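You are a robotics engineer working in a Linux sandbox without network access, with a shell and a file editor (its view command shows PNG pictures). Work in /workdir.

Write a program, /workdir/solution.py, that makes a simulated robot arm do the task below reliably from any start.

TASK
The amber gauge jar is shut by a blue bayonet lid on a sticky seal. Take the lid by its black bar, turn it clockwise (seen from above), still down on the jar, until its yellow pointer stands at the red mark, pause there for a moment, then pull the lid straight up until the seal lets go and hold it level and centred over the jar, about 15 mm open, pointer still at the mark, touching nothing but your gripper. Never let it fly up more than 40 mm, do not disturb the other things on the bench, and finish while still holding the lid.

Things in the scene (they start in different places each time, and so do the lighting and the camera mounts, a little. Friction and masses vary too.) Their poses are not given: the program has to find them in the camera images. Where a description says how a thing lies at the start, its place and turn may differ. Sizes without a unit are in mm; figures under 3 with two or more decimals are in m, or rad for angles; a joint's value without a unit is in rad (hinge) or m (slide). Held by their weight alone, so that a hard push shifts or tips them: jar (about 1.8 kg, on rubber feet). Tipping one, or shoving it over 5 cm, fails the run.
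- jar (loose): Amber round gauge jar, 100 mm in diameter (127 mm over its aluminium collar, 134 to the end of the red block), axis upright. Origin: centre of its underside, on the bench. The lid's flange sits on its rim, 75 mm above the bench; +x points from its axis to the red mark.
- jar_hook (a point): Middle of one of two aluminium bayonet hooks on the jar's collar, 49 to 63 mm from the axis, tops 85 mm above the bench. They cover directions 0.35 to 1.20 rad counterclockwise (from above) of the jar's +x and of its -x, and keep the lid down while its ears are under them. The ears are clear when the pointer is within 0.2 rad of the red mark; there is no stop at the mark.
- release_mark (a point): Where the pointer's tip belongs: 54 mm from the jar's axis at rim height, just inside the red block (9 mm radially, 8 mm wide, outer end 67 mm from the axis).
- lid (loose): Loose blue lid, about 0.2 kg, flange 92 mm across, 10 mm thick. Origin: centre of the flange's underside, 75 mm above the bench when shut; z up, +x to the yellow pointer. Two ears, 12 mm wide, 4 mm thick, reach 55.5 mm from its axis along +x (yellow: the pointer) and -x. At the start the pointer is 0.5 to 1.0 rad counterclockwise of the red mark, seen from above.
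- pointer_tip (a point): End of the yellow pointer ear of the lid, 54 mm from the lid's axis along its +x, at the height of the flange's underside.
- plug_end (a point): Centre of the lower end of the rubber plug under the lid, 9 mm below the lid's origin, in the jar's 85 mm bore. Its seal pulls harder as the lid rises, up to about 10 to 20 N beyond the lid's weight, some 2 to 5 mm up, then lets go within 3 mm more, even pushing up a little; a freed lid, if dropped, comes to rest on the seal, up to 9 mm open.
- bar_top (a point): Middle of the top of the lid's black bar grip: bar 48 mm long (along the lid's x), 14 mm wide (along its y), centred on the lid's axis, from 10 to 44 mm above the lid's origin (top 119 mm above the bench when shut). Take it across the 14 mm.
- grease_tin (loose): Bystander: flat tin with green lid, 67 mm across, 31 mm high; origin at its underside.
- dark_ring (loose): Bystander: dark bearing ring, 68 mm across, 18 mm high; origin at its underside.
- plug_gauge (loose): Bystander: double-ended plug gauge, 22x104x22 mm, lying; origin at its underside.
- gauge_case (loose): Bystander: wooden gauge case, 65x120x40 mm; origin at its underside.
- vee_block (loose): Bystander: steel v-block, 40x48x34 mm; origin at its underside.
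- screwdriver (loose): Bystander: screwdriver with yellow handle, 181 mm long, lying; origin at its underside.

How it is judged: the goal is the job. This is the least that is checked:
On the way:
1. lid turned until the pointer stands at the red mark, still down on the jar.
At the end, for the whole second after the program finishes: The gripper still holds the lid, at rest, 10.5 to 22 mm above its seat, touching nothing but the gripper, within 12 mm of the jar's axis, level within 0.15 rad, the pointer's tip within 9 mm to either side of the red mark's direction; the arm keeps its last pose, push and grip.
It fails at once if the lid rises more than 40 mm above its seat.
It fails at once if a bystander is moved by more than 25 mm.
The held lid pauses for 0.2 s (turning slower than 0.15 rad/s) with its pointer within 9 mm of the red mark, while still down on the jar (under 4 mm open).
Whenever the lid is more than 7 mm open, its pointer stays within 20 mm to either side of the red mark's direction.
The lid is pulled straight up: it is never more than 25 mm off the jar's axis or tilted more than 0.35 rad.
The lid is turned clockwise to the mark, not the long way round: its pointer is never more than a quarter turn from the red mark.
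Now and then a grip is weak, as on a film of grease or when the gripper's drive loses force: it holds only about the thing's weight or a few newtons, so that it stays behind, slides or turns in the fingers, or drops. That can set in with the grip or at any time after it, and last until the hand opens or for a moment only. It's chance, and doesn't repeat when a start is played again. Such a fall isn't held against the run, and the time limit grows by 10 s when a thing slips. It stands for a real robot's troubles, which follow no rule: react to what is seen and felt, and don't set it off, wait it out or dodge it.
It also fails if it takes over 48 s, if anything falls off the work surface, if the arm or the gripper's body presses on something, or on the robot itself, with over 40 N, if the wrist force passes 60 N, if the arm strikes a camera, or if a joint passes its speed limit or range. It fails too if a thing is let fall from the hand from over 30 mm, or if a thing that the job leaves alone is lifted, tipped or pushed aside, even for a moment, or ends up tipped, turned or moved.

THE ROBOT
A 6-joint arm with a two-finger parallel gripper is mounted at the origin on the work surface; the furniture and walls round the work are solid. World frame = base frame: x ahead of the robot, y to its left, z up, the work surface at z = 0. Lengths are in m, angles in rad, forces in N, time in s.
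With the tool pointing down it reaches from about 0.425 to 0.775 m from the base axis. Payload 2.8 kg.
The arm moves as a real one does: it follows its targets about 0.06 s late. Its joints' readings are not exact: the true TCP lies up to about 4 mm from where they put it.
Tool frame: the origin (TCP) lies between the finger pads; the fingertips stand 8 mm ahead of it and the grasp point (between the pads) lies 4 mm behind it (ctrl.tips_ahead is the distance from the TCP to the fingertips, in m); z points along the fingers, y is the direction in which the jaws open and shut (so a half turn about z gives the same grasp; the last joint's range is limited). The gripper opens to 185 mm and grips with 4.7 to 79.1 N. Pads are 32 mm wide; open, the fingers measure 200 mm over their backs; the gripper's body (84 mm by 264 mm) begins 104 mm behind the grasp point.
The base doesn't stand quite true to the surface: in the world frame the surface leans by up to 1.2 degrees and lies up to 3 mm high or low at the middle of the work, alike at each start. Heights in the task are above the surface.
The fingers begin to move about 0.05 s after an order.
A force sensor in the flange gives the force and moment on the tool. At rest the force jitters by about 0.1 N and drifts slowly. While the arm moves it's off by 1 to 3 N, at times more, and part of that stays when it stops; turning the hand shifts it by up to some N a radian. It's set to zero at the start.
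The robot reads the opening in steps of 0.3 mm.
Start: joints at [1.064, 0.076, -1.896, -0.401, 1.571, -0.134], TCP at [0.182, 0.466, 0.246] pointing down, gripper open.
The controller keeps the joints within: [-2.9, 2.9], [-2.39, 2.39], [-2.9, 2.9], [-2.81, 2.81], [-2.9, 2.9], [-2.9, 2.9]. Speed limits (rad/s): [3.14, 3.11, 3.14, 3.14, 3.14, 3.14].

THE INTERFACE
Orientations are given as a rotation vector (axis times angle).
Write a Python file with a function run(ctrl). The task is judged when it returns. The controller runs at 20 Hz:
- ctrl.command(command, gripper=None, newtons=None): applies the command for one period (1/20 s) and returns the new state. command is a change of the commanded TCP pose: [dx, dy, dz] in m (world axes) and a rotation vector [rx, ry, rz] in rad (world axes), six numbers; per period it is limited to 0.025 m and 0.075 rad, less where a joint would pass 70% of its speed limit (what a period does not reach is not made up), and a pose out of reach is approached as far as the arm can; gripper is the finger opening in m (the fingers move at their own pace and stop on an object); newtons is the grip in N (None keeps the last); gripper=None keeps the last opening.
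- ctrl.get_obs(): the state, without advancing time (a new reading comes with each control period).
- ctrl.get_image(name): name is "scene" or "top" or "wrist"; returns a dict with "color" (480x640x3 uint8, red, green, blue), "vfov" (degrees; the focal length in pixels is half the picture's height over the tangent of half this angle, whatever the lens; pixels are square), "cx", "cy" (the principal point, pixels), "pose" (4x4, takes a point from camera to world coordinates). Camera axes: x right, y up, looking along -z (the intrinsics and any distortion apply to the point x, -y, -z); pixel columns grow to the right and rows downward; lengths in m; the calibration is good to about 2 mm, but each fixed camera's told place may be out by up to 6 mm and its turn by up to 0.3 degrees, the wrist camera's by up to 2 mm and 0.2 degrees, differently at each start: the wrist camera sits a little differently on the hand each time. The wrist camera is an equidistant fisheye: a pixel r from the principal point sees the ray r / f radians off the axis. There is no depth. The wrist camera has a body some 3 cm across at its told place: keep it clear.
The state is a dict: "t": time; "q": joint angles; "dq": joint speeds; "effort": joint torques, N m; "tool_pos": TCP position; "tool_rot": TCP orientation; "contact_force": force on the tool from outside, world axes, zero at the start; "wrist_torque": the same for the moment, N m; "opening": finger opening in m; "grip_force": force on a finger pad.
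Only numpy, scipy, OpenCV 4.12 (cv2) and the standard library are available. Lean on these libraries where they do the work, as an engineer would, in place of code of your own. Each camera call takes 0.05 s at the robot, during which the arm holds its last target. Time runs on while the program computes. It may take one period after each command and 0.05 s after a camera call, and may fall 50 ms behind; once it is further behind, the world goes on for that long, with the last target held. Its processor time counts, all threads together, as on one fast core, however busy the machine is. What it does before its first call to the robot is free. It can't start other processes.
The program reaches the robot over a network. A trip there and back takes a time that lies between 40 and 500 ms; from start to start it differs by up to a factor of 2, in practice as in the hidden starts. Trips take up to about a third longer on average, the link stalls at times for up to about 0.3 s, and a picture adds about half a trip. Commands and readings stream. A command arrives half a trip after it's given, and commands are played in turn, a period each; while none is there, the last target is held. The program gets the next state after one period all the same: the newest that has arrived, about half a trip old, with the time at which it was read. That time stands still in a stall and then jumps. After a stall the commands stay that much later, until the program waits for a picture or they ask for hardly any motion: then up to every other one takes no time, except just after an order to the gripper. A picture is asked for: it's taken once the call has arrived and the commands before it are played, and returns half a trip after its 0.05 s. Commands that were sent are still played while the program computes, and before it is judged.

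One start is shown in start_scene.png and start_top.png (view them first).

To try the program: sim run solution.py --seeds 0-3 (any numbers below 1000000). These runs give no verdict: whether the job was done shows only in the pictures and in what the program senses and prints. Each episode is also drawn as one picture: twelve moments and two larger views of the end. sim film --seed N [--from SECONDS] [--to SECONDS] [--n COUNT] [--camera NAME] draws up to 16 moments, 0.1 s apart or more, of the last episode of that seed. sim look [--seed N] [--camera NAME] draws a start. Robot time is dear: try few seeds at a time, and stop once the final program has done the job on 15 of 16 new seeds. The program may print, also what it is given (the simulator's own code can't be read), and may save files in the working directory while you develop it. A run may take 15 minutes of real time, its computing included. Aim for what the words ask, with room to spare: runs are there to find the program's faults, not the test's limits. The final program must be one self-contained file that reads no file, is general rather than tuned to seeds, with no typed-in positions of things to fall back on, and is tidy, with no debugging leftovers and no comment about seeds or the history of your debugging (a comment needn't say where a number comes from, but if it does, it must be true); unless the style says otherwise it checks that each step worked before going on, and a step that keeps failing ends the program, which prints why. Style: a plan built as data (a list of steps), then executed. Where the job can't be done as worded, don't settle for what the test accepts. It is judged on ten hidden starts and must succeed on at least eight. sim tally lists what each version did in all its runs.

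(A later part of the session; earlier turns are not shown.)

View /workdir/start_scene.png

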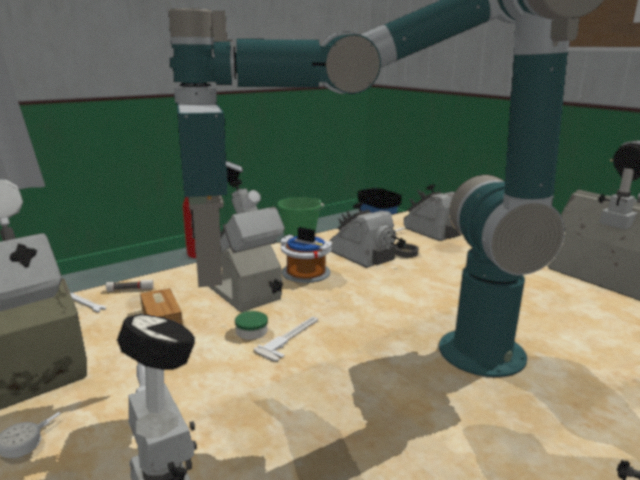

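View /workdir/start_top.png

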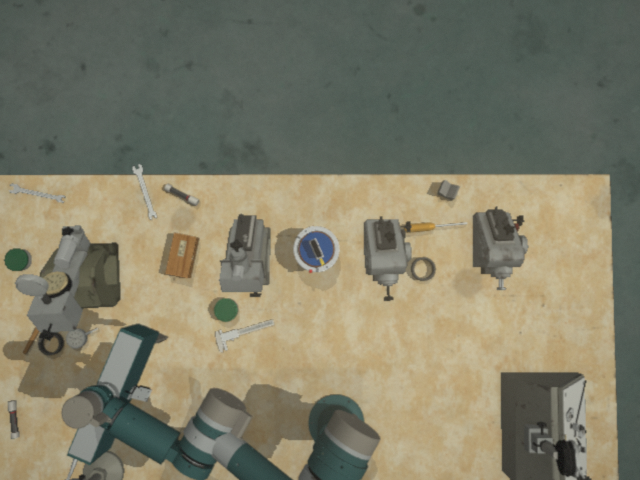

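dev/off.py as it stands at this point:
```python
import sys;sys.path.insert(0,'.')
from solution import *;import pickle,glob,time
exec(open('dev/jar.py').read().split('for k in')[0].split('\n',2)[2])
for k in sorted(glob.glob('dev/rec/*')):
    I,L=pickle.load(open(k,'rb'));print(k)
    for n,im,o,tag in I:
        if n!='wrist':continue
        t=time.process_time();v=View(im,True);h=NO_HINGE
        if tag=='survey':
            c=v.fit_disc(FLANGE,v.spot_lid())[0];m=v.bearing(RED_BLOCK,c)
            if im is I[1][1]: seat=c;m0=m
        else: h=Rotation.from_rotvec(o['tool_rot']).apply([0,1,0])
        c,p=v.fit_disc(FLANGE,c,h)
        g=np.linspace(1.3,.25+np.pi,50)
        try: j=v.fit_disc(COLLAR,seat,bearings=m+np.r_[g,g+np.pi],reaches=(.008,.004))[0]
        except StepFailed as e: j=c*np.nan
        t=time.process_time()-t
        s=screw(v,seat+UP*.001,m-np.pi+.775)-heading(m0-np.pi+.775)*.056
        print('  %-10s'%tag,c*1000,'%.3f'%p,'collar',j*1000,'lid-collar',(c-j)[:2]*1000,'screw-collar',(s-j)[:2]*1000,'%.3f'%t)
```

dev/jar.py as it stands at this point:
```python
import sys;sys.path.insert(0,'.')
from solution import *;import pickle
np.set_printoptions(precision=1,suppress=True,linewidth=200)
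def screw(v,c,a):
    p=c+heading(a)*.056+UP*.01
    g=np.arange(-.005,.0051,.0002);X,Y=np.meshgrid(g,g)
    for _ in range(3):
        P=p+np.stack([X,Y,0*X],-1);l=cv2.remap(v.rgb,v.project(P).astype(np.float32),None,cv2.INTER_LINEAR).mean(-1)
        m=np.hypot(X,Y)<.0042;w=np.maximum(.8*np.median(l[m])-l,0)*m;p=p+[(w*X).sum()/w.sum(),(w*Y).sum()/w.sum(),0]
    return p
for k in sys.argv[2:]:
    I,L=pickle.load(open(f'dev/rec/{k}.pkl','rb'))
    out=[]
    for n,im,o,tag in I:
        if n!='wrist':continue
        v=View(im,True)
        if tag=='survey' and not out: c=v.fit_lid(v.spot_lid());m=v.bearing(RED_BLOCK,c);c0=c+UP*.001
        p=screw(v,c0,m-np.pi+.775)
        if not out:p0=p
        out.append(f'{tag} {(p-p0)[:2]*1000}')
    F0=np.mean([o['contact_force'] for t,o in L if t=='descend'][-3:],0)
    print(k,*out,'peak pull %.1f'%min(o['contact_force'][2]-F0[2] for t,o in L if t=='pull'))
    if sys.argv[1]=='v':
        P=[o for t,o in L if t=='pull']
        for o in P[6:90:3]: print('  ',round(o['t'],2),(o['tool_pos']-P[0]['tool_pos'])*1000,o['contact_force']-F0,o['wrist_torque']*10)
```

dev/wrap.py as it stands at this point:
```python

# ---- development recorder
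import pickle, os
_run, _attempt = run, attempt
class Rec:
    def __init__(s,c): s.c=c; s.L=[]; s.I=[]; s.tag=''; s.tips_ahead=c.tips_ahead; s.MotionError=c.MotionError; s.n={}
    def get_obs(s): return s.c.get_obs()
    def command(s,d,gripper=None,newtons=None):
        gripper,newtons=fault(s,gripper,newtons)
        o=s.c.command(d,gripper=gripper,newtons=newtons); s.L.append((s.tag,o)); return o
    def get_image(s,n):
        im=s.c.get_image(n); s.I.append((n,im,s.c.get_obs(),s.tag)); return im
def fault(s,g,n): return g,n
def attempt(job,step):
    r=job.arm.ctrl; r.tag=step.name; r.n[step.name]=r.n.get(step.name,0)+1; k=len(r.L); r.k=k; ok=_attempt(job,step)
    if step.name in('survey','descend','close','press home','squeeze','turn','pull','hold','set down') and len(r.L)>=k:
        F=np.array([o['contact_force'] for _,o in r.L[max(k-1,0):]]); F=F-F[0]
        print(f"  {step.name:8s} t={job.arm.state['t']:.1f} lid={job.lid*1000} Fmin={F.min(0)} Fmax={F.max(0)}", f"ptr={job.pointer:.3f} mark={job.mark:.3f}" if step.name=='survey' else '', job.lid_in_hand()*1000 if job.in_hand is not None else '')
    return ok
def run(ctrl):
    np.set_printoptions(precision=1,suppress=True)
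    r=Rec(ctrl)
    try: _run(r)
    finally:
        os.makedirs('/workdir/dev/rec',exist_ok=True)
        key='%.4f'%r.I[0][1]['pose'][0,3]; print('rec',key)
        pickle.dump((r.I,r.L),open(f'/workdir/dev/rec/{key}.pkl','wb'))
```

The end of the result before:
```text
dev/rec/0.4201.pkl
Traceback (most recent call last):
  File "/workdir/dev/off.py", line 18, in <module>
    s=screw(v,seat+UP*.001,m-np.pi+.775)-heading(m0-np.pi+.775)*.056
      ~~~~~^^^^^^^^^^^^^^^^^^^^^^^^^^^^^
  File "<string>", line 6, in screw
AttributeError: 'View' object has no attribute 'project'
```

```bash
cd /workdir; sed -i 's/cv2.remap(v.rgb,v.project(P).astype(np.float32),None,cv2.INTER_LINEAR)/v.colours_at(P)/' dev/jar.py; OMP_NUM_THREADS=1 python3 dev/off.py
```

```text
dev/rec/0.4201.pkl
  survey     [499.2  95.1  72.5] 0.000 collar [499.   94.8  73.1] lid-collar [0.2 0.3] screw-collar [0.5 1.5] 0.248
  grip       [497.9  94.3  73.1] -0.006 collar [499.1  94.8  72.5] lid-collar [-1.2 -0.5] screw-collar [0.4 0.7] 0.068
  turn       [498.4  95.2  73.7] 0.017 collar [500.6  94.4  73. ] lid-collar [-2.2  0.8] screw-collar [0.2 1.4] 0.080
  pull       [497.7  96.8  87.9] 0.000 collar [496.6  96.1  72.9] lid-collar [1.2 0.8] screw-collar [-0.2  1.5] 0.087
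  hold       [497.8  96.7  87.9] 0.001 collar [496.5  96.1  72.9] lid-collar [1.2 0.6] screw-collar [-0.2  1.5] 0.065
dev/rec/0.4308.pkl
  survey     [494.2  46.4  71.4] 0.000 collar [494.2  46.3  71.4] lid-collar [-0.1  0.1] screw-collar [1.  0.4] 0.216
  grip       [493.1  47.3  72.9] 0.012 collar [493.3  46.2  72.5] lid-collar [-0.2  1.1] screw-collar [1.2 0.4] 0.078
  turn       [493.9  47.9  72.9] 0.014 collar [494.3  46.4  72.2] lid-collar [-0.4  1.5] screw-collar [1.  0.7] 0.068
  pull       [493.6  48.3  87.1] -0.012 collar [493.   48.8  72.3] lid-collar [ 0.6 -0.5] screw-collar [1.  0.7] 0.059
  hold       [493.6  48.3  87.1] -0.015 collar [493.   48.8  72.3] lid-collar [ 0.6 -0.5] screw-collar [1.  0.7] 0.055
dev/rec/0.4331.pkl
  survey     [583.1  67.4  72.2] 0.000 collar [583.   67.1  72.8] lid-collar [0.1 0.3] screw-collar [1.1 0.9] 0.200
  close      [582.1  67.5  71.9] -0.029 collar [582.8  67.4  72.1] lid-collar [-0.6  0.1] screw-collar [0.8 0.7] 0.057
  squeeze    [582.2  67.5  72. ] -0.028 collar [582.8  67.4  72. ] lid-collar [-0.6  0.1] screw-collar [0.7 0.7] 0.058
  turn       [582.5  68.   72.7] 0.010 collar [582.7  67.6  71.9] lid-collar [-0.2  0.3] screw-collar [1.  0.8] 0.060
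  pull       [582.2  68.2  87. ] 0.002 collar [581.9  68.2  71.8] lid-collar [0.4 0. ] screw-collar [1.  0.5] 0.055
  hold       [582.1  68.3  80.1] 0.032 collar [581.9  68.2  71.8] lid-collar [0.3 0.1] screw-collar [1.  0.5] 0.060
  set down   [582.1  68.3  80.1] 0.031 collar [581.9  68.2  71.8] lid-collar [0.3 0.1] screw-collar [1.  0.5] 0.060
  survey     [583.3  67.8  78.9] 0.000 collar [582.6  67.8  71.8] lid-collar [0.7 0. ] screw-collar [1.  0.5] 0.237
  close      [582.4  68.6  80.2] 0.031 collar [581.8  68.2  71.9] lid-collar [0.6 0.4] screw-collar [1.  0.6] 0.082
  press home [582.6  69.3  76.8] 0.114 collar [581.9  68.3  71.8] lid-collar [0.7 1. ] screw-collar [1.  0.6] 0.078
  survey     [581.5  68.4  75.6] 0.000 collar [582.6  67.8  72.1] lid-collar [-1.1  0.6] screw-collar [0.9 0.5] 0.210
  close      [580.7  68.9  77.3] 0.125 collar [581.8  68.3  71.8] lid-collar [-1.2  0.6] screw-collar [1.1 0.6] 0.078
  press home [580.   69.6  73.8] 0.043 collar [581.8  68.3  71.8] lid-collar [-1.8  1.2] screw-collar [1.  0.6] 0.075
  squeeze    [580.1  69.6  73.8] 0.045 collar [581.8  68.3  71.8] lid-collar [-1.7  1.3] screw-collar [1.  0.6] 0.068
  turn       [580.1  69.6  73.9] 0.048 collar [581.8  68.3  71.8] lid-collar [-1.7  1.3] screw-collar [1.  0.6] 0.067
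  pull       [578.3  70.7  86.3] 0.035 collar [576.   70.3  72. ] lid-collar [2.3 0.4] screw-collar [nan nan] 0.083
  hold       [578.3  70.5  86.3] 0.035 collar [576.   70.3  72. ] lid-collar [2.3 0.2] screw-collar [nan nan] 0.075
dev/rec/0.4386.pkl
  survey     [472.   89.8  73.7] 0.000 collar [471.9  89.6  72.8] lid-collar [0.1 0.2] screw-collar [1.  0.7] 0.241
  grip       [471.3  89.2  74.5] 0.003 collar [471.6  89.1  73.3] lid-collar [-0.3  0.1] screw-collar [1.  0.7] 0.078
  turn       [471.1  89.2  74.7] 0.011 collar [472.1  87.3  73. ] lid-collar [-1.   1.8] screw-collar [0.8 0.9] 0.068
  pull       [470.8  90.3  89.3] 0.001 collar [470.5  90.1  72.8] lid-collar [0.3 0.2] screw-collar [0.9 0.5] 0.080
  hold       [470.8  90.3  89.3] 0.001 collar [470.4  90.1  72.8] lid-collar [0.3 0.2] screw-collar [0.9 0.5] 0.073
dev/rec/0.4467.pkl
  survey     [605.9 102.4  71.8] 0.000 collar [605.7 102.7  69.9] lid-collar [ 0.1 -0.2] screw-collar [0.4 1. ] 0.234
  grip       [604.2 102.2  72.9] -0.011 collar [605.8 101.7  71.6] lid-collar [-1.6  0.5] screw-collar [nan nan] 0.084
  turn       [604.4 102.8  73.1] 0.002 collar [606.8 102.9  70.8] lid-collar [-2.3 -0.1] screw-collar [0.1 1.4] 0.089
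  pull       [605.  103.   75.6] 0.056 collar [606.8 102.9  70.8] lid-collar [-1.9  0.1] screw-collar [0.1 1.3] 0.083
  set down   [605.  103.   75.5] 0.057 collar [606.8 102.9  70.8] lid-collar [-1.9  0.1] screw-collar [0.1 1.3] 0.080
  survey     [606.6 103.3  72.4] 0.000 collar [606.9 103.4  71.2] lid-collar [-0.3 -0.1] screw-collar [0.4 1.3] 0.250
  grip       [605.  104.6  73.2] 0.011 collar [606.8 102.9  70.9] lid-collar [-1.8  1.6] screw-collar [0.1 1.3] 0.091
  turn       [605.  104.6  73.2] 0.011 collar [606.8 102.9  70.9] lid-collar [-1.8  1.6] screw-collar [0.1 1.3] 0.073
  pull       [604.9 104.8  88.2] 0.000 collar [603.9 106.3  70.5] lid-collar [ 0.9 -1.5] screw-collar [0.7 1.2] 0.081
  hold       [604.9 104.8  88.2] 0.001 collar [603.9 106.2  70.5] lid-collar [ 1.  -1.5] screw-collar [0.7 1.1] 0.072
dev/rec/0.4484.pkl
  survey     [500.7  79.6  73.1] 0.000 collar [500.5  79.4  72.5] lid-collar [0.2 0.2] screw-collar [0.7 1.1] 0.224
  close      [499.6  79.5  73.8] -0.001 collar [500.4  79.1  73.5] lid-collar [-0.8  0.4] screw-collar [0.5 0.8] 0.055
  squeeze    [499.4  79.5  73.7] -0.006 collar [500.4  79.1  73.5] lid-collar [-1.   0.4] screw-collar [0.6 0.9] 0.050
  turn       [499.5  79.3  73.9] -0.005 collar [501.3  78.8  73.6] lid-collar [-1.8  0.6] screw-collar [-0.9  0.9] 0.053
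  pull       [499.3  80.3  88.4] -0.012 collar [500.4  79.8  73.1] lid-collar [-1.1  0.4] screw-collar [nan nan] 0.057
  hold       [499.2  80.2  81.5] -0.010 collar [500.2  79.7  73.7] lid-collar [-1.1  0.5] screw-collar [nan nan] 0.064
  set down   [499.1  80.2  81.5] -0.013 collar [500.2  79.7  73.7] lid-collar [-1.1  0.5] screw-collar [nan nan] 0.046
  survey     [500.8  80.5  79.9] 0.000 collar [500.5  79.8  72.8] lid-collar [0.3 0.7] screw-collar [0.7 0.8] 0.173
  close      [499.4  81.6  81.6] -0.001 collar [500.2  79.7  73.7] lid-collar [-0.8  1.8] screw-collar [nan nan] 0.073
  survey     [500.5  81.1  75.8] 0.000 collar [500.5  79.8  72.9] lid-collar [-0.1  1.3] screw-collar [0.7 0.9] 0.212
  close      [499.3  82.6  80.9] 0.010 collar [500.1  79.7  73.6] lid-collar [-0.9  2.9] screw-collar [0.3 0.8] 0.089
<string>:7: RuntimeWarning: invalid value encountered in scalar divide
```

```bash
cd /workdir; sed -i "s/'close','press home','squeeze','turn','pull'/'grip','turn','pull','centre'/; s/lid={job.lid\*1000}/lid={job.lid*1000} p={job.pitch:.3f} seat={None if job.seat is None else job.seat*1000}/" dev/wrap.py
cat > dev/fC.py <<'E'

def fault(s,g,n):
    if s.tag=='hold' and s.n['hold']==1 and len(s.L)==s.k:
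        d=Rotation.from_rotvec(s.c.get_obs()['tool_rot']).apply([.0004,0,0])
        for i in range(8): s.c.command(np.r_[d,0,0,0])
        for i in range(8): s.c.command(np.zeros(6))
        for i in range(6): s.c.command(np.zeros(6),gripper=.017)
        for i in range(8): s.c.command(np.r_[-d,0,0,0])
        return 0.,n
    return g,n
E
cat solution.py dev/wrap.py > dev/r.py;cat dev/r.py dev/fB.py > dev/rB.py;cat dev/r.py dev/fC.py > dev/rC.py; sim run dev/rB.py --seeds 3;  sim run dev/rC.py --seeds 2,4
```

```text
seed 3: ran (32.28 s)
  peaks (forces smoothed over 0.04 s; joint_speed as a share of its limit): {'wrist_N': 15.62, 'joint_speed': 0.28}
  printed:
      survey   t=4.7 lid=[500.7  79.6  73.1] p=0.000 seat=None Fmin=[0. 0. 0.] Fmax=[0. 0. 0.] ptr=-2.451 mark=-3.033 
      descend  t=7.5 lid=[500.7  79.6  73.1] p=0.000 seat=None Fmin=[-0.4 -1.  -0.7] Fmax=[1.3 0.9 0.8]  
      grip     t=8.4 lid=[499.5  79.5  73.7] p=-0.000 seat=[499.5  79.5  73.7] Fmin=[-0.3 -2.8 -1.6] Fmax=[2.7 0.1 3.3]  [-1.6 -0.4 32. ]
      turn     t=10.4 lid=[499.5  79.6  73.9] p=0.001 seat=[501.3  78.7  73.7] Fmin=[-1.9 -3.3 -0.2] Fmax=[0.  0.  3.9]  [-1.6 -0.3 31.9]
      pull     t=16.7 lid=[499.3  80.2  89.1] p=-0.015 seat=[500.4  79.7  73.7] Fmin=[ -4.9  -0.2 -18.8] Fmax=[4.3 6.6 0.1]  [-1.7 -0.4 32.4]
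      centre   t=17.7 lid=[500.5  80.1  89.3] p=-0.002 seat=[500.4  79.7  73.7] Fmin=[-0.6  0.   0. ] Fmax=[0.2 0.9 0.9]  [-1.6 -0.5 32. ]
    18.4 s: 'hold' failed: the lid slid 7.8 mm in the fingers
      hold     t=18.4 lid=[500.3  80.   81.4] p=0.033 seat=[500.4  79.7  73.7] Fmin=[-0.3 -2.1  0. ] Fmax=[1.3 0.6 3. ]  [-1.9 -0.6 39.8]
      set down t=18.8 lid=[500.3  79.7  81.4] p=0.035 seat=[500.4  79.7  73.7] Fmin=[-0.3  0.  -0.5] Fmax=[0.  0.8 0. ]  [-1.9 -0.5 39.8]
      survey   t=20.9 lid=[501.5  80.2  79.9] p=0.035 seat=[500.4  79.7  73.7] Fmin=[0. 0. 0.] Fmax=[0. 0. 0.] ptr=-3.031 mark=-3.037 
      descend  t=23.7 lid=[501.5  80.2  79.9] p=0.035 seat=[500.4  79.7  73.7] Fmin=[-1.1 -0.6  0. ] Fmax=[1.2 1.1 1.9]  
      grip     t=24.6 lid=[500.2  81.2  81.4] p=0.024 seat=[500.4  79.7  73.7] Fmin=[-0.4 -0.1  0. ] Fmax=[1.6 2.5 1.8]  [-1.5 -0.4 31.2]
      turn     t=25.5 lid=[500.2  81.2  81.3] p=0.021 seat=[500.2  79.6  73.7] Fmin=[-0.7 -0.7 -0.1] Fmax=[0.  0.  0.3]  [-1.5 -0.4 31.2]
      pull     t=29.3 lid=[500.2  81.   89.6] p=0.023 seat=[500.4  79.7  73.7] Fmin=[-1.2 -1.6 -4.9] Fmax=[1.4 0.4 0.2]  [-1.5 -0.5 31.2]
      centre   t=30.3 lid=[501.3  79.6  90.1] p=0.033 seat=[500.3  79.6  73.7] Fmin=[-0.  -0.2  0. ] Fmax=[0.7 0.4 1.4]  [-1.3 -0.5 30.6]
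      hold     t=30.9 lid=[500.9  79.6  89. ] p=0.026 seat=[500.3  79.6  73.7] Fmin=[-0.3 -0.6 -0.6] Fmax=[0. 0. 0.]  [-1.2 -0.4 31.1]
    Done at 30.9 s: the lid is held 15.3 mm open, 0.6 mm off the jar's axis, tilted 0.03 rad, its pointer 0.003 rad from the mark.
    rec 0.4484
seed 3 drawn, picture: /workdir/pics/film_13_3.png
1 run
seed 2: ran (34.91 s)
  peaks (forces smoothed over 0.04 s; joint_speed as a share of its limit): {'wrist_N': 16.74, 'joint_speed': 0.26}
  printed:
      survey   t=4.8 lid=[583.1  67.4  72.2] p=0.000 seat=None Fmin=[0. 0. 0.] Fmax=[0. 0. 0.] ptr=3.188 mark=2.661 
      descend  t=7.6 lid=[583.1  67.4  72.2] p=0.000 seat=None Fmin=[-0.1 -1.  -1. ] Fmax=[2.  0.4 0.7]  
      grip     t=8.4 lid=[582.2  67.4  72. ] p=-0.030 seat=[582.2  67.4  72. ] Fmin=[-0.5 -0.6 -0.4] Fmax=[0.4 0.6 3.1]  [-1.2  0.1 32.9]
      turn     t=10.2 lid=[582.4  68.   72.6] p=0.007 seat=[582.7  67.6  72. ] Fmin=[ 0.  -0.6 -1.5] Fmax=[2.4 1.1 2.5]  [-1.2  0.1 32.3]
      pull     t=16.4 lid=[582.2  68.3  87.3] p=0.002 seat=[582.   68.2  72. ] Fmin=[ -4.2  -2.8 -22.2] Fmax=[3.6 0.7 0.3]  [-1.3  0.1 32.8]
      centre   t=17.3 lid=[582.3  68.2  87.3] p=0.004 seat=[582.   68.2  72. ] Fmin=[ 0.  -0.3 -0.5] Fmax=[0.6 0.3 0. ]  [-1.3  0.1 32.8]
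    19.5 s: 'hold' failed: the lid slid 7.5 mm in the fingers
      hold     t=19.5 lid=[583.1  67.7  79.2] p=0.140 seat=[582.   68.2  72. ] Fmin=[-0.4 -0.4  0. ] Fmax=[0.7 0.6 2.4]  [ 0.  -0.1 40.3]
      set down t=19.8 lid=[583.2  68.   79.4] p=0.142 seat=[582.   68.2  72. ] Fmin=[ 0.  -0.6 -0.4] Fmax=[0.8 0.  0. ]  [-0.  -0.3 40.3]
      survey   t=21.9 lid=[584.1  67.7  76.3] p=0.142 seat=[582.   68.2  72. ] Fmin=[0. 0. 0.] Fmax=[0. 0. 0.] ptr=2.658 mark=2.657 
      descend  t=24.7 lid=[584.1  67.7  76.3] p=0.142 seat=[582.   68.2  72. ] Fmin=[-0.  -0.8 -0.6] Fmax=[1.6 0.5 0.6]  
      grip     t=25.8 lid=[583.3  68.3  77.7] p=0.125 seat=[582.   68.2  72. ] Fmin=[-0.8 -0.  -0.1] Fmax=[0.2 1.2 0.7]  [-1.2  0.  31.2]
      turn     t=26.8 lid=[583.2  68.5  77.7] p=0.124 seat=[581.9  68.2  72. ] Fmin=[ 0.  -1.3 -0.6] Fmax=[0.8 0.2 0. ]  [-1.2  0.1 31.2]
      pull     t=31.3 lid=[583.2  68.6  87.5] p=0.122 seat=[581.9  68.2  72. ] Fmin=[-0.5 -0.7 -4.6] Fmax=[1.8 0.8 0.3]  [-1.2  0.1 31.4]
      centre   t=33.0 lid=[582.2  68.2  87.5] p=0.001 seat=[581.7  68.3  72. ] Fmin=[-1.  -0.1 -0.5] Fmax=[0.6 0.9 1. ]  [-1.1  0.1 31.2]
      hold     t=33.6 lid=[582.2  68.2  87.5] p=0.001 seat=[581.7  68.3  72. ] Fmin=[-0.4 -0.3 -0.2] Fmax=[0.3 0.2 0. ]  [-1.1  0.1 31.2]
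    Done at 33.6 s: the lid is held 15.5 mm open, 0.5 mm off the jar's axis, tilted 0.00 rad, its pointer 0.001 rad from the mark.
    rec 0.4331
seed 4: ran (35.17 s, 0.05 s of it while the program computed)
  peaks (forces smoothed over 0.04 s; joint_speed as a share of its limit): {'wrist_N': 15.44, 'joint_speed': 0.26}
  printed:
      survey   t=5.0 lid=[563.4  23.8  71.1] p=0.000 seat=None Fmin=[0. 0. 0.] Fmax=[0. 0. 0.] ptr=-3.045 mark=-3.632 
      descend  t=8.0 lid=[563.4  23.8  71.1] p=0.000 seat=None Fmin=[-0.1 -0.3 -0.9] Fmax=[1.8 1.4 0.6]  
      grip     t=8.9 lid=[562.4  24.3  71.9] p=0.012 seat=[562.4  24.3  71.9] Fmin=[-0.4 -2.7 -0.3] Fmax=[1.8 0.2 2.8]  [-1.2 -0.3 31.9]
      turn     t=10.8 lid=[562.7  24.6  71.9] p=0.018 seat=[563.   22.3  71.9] Fmin=[-1.3 -1.1 -0.3] Fmax=[1.  1.5 3.5]  [-1.2 -0.2 32. ]
      pull     t=17.1 lid=[562.6  25.1  87.1] p=-0.007 seat=[562.   23.4  71.9] Fmin=[ -3.   -0.8 -21.5] Fmax=[6.6 3.4 0.2]  [-1.4 -0.3 32.5]
      centre   t=18.1 lid=[562.8  23.4  87.6] p=-0.004 seat=[562.   23.4  71.9] Fmin=[-0.1 -0.3 -0.3] Fmax=[0.8 0.7 0.3]  [-1.3 -0.4 32.5]
    19.9 s: 'hold' failed: the lid slid 9.5 mm in the fingers
      hold     t=19.9 lid=[562.9  21.6  77.1] p=0.130 seat=[562.   23.4  71.9] Fmin=[ 0.  -0.3  0. ] Fmax=[0.5 0.3 3.1]  [ 0.4 -0.5 41.2]
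      set down t=20.3 lid=[563.5  22.5  78. ] p=0.127 seat=[562.   23.4  71.9] Fmin=[-0.6 -1.  -3.1] Fmax=[0. 0. 0.]  [ 0.4 -0.4 41.2]
      survey   t=22.3 lid=[564.8  22.7  75.7] p=0.127 seat=[562.   23.4  71.9] Fmin=[0. 0. 0.] Fmax=[0. 0. 0.] ptr=2.651 mark=2.648 
      descend  t=25.1 lid=[564.8  22.7  75.7] p=0.127 seat=[562.   23.4  71.9] Fmin=[-0.5 -0.2 -0.4] Fmax=[1.2 1.2 1.1]  
      grip     t=26.0 lid=[564.2  23.7  76.8] p=0.129 seat=[562.   23.4  71.9] Fmin=[-0.5  0.  -0.3] Fmax=[1.1 1.9 0.7]  [-1.1 -0.4 31.5]
      turn     t=26.9 lid=[564.2  23.7  76.8] p=0.125 seat=[562.   23.4  71.9] Fmin=[-0.4 -0.4 -0.1] Fmax=[0.  0.  0.4]  [-1.1 -0.3 31.5]
      pull     t=31.6 lid=[564.2  23.9  87.4] p=0.122 seat=[562.   23.4  71.9] Fmin=[-0.5 -3.  -5.5] Fmax=[0.6 0.1 0.1]  [-1.1 -0.3 31.7]
      centre   t=33.2 lid=[562.4  23.4  87.5] p=-0.007 seat=[561.1  23.7  71.9] Fmin=[-0.6 -1.2 -0.6] Fmax=[0.4 0.4 2.1]  [-0.9 -0.4 31.5]
      hold     t=33.8 lid=[562.2  23.4  87.1] p=-0.007 seat=[561.2  23.7  71.9] Fmin=[-0.2 -0.4 -0.6] Fmax=[0.6 0.2 0.3]  [-0.9 -0.4 31.5]
    Done at 33.8 s: the lid is held 15.2 mm open, 1.1 mm off the jar's axis, tilted -0.01 rad, its pointer 0.006 rad from the mark.
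    rec 0.4488
seed 2 drawn, picture: /workdir/pics/film_15_2.png
seed 4 drawn, picture: /workdir/pics/film_15_4.png
2 run
```

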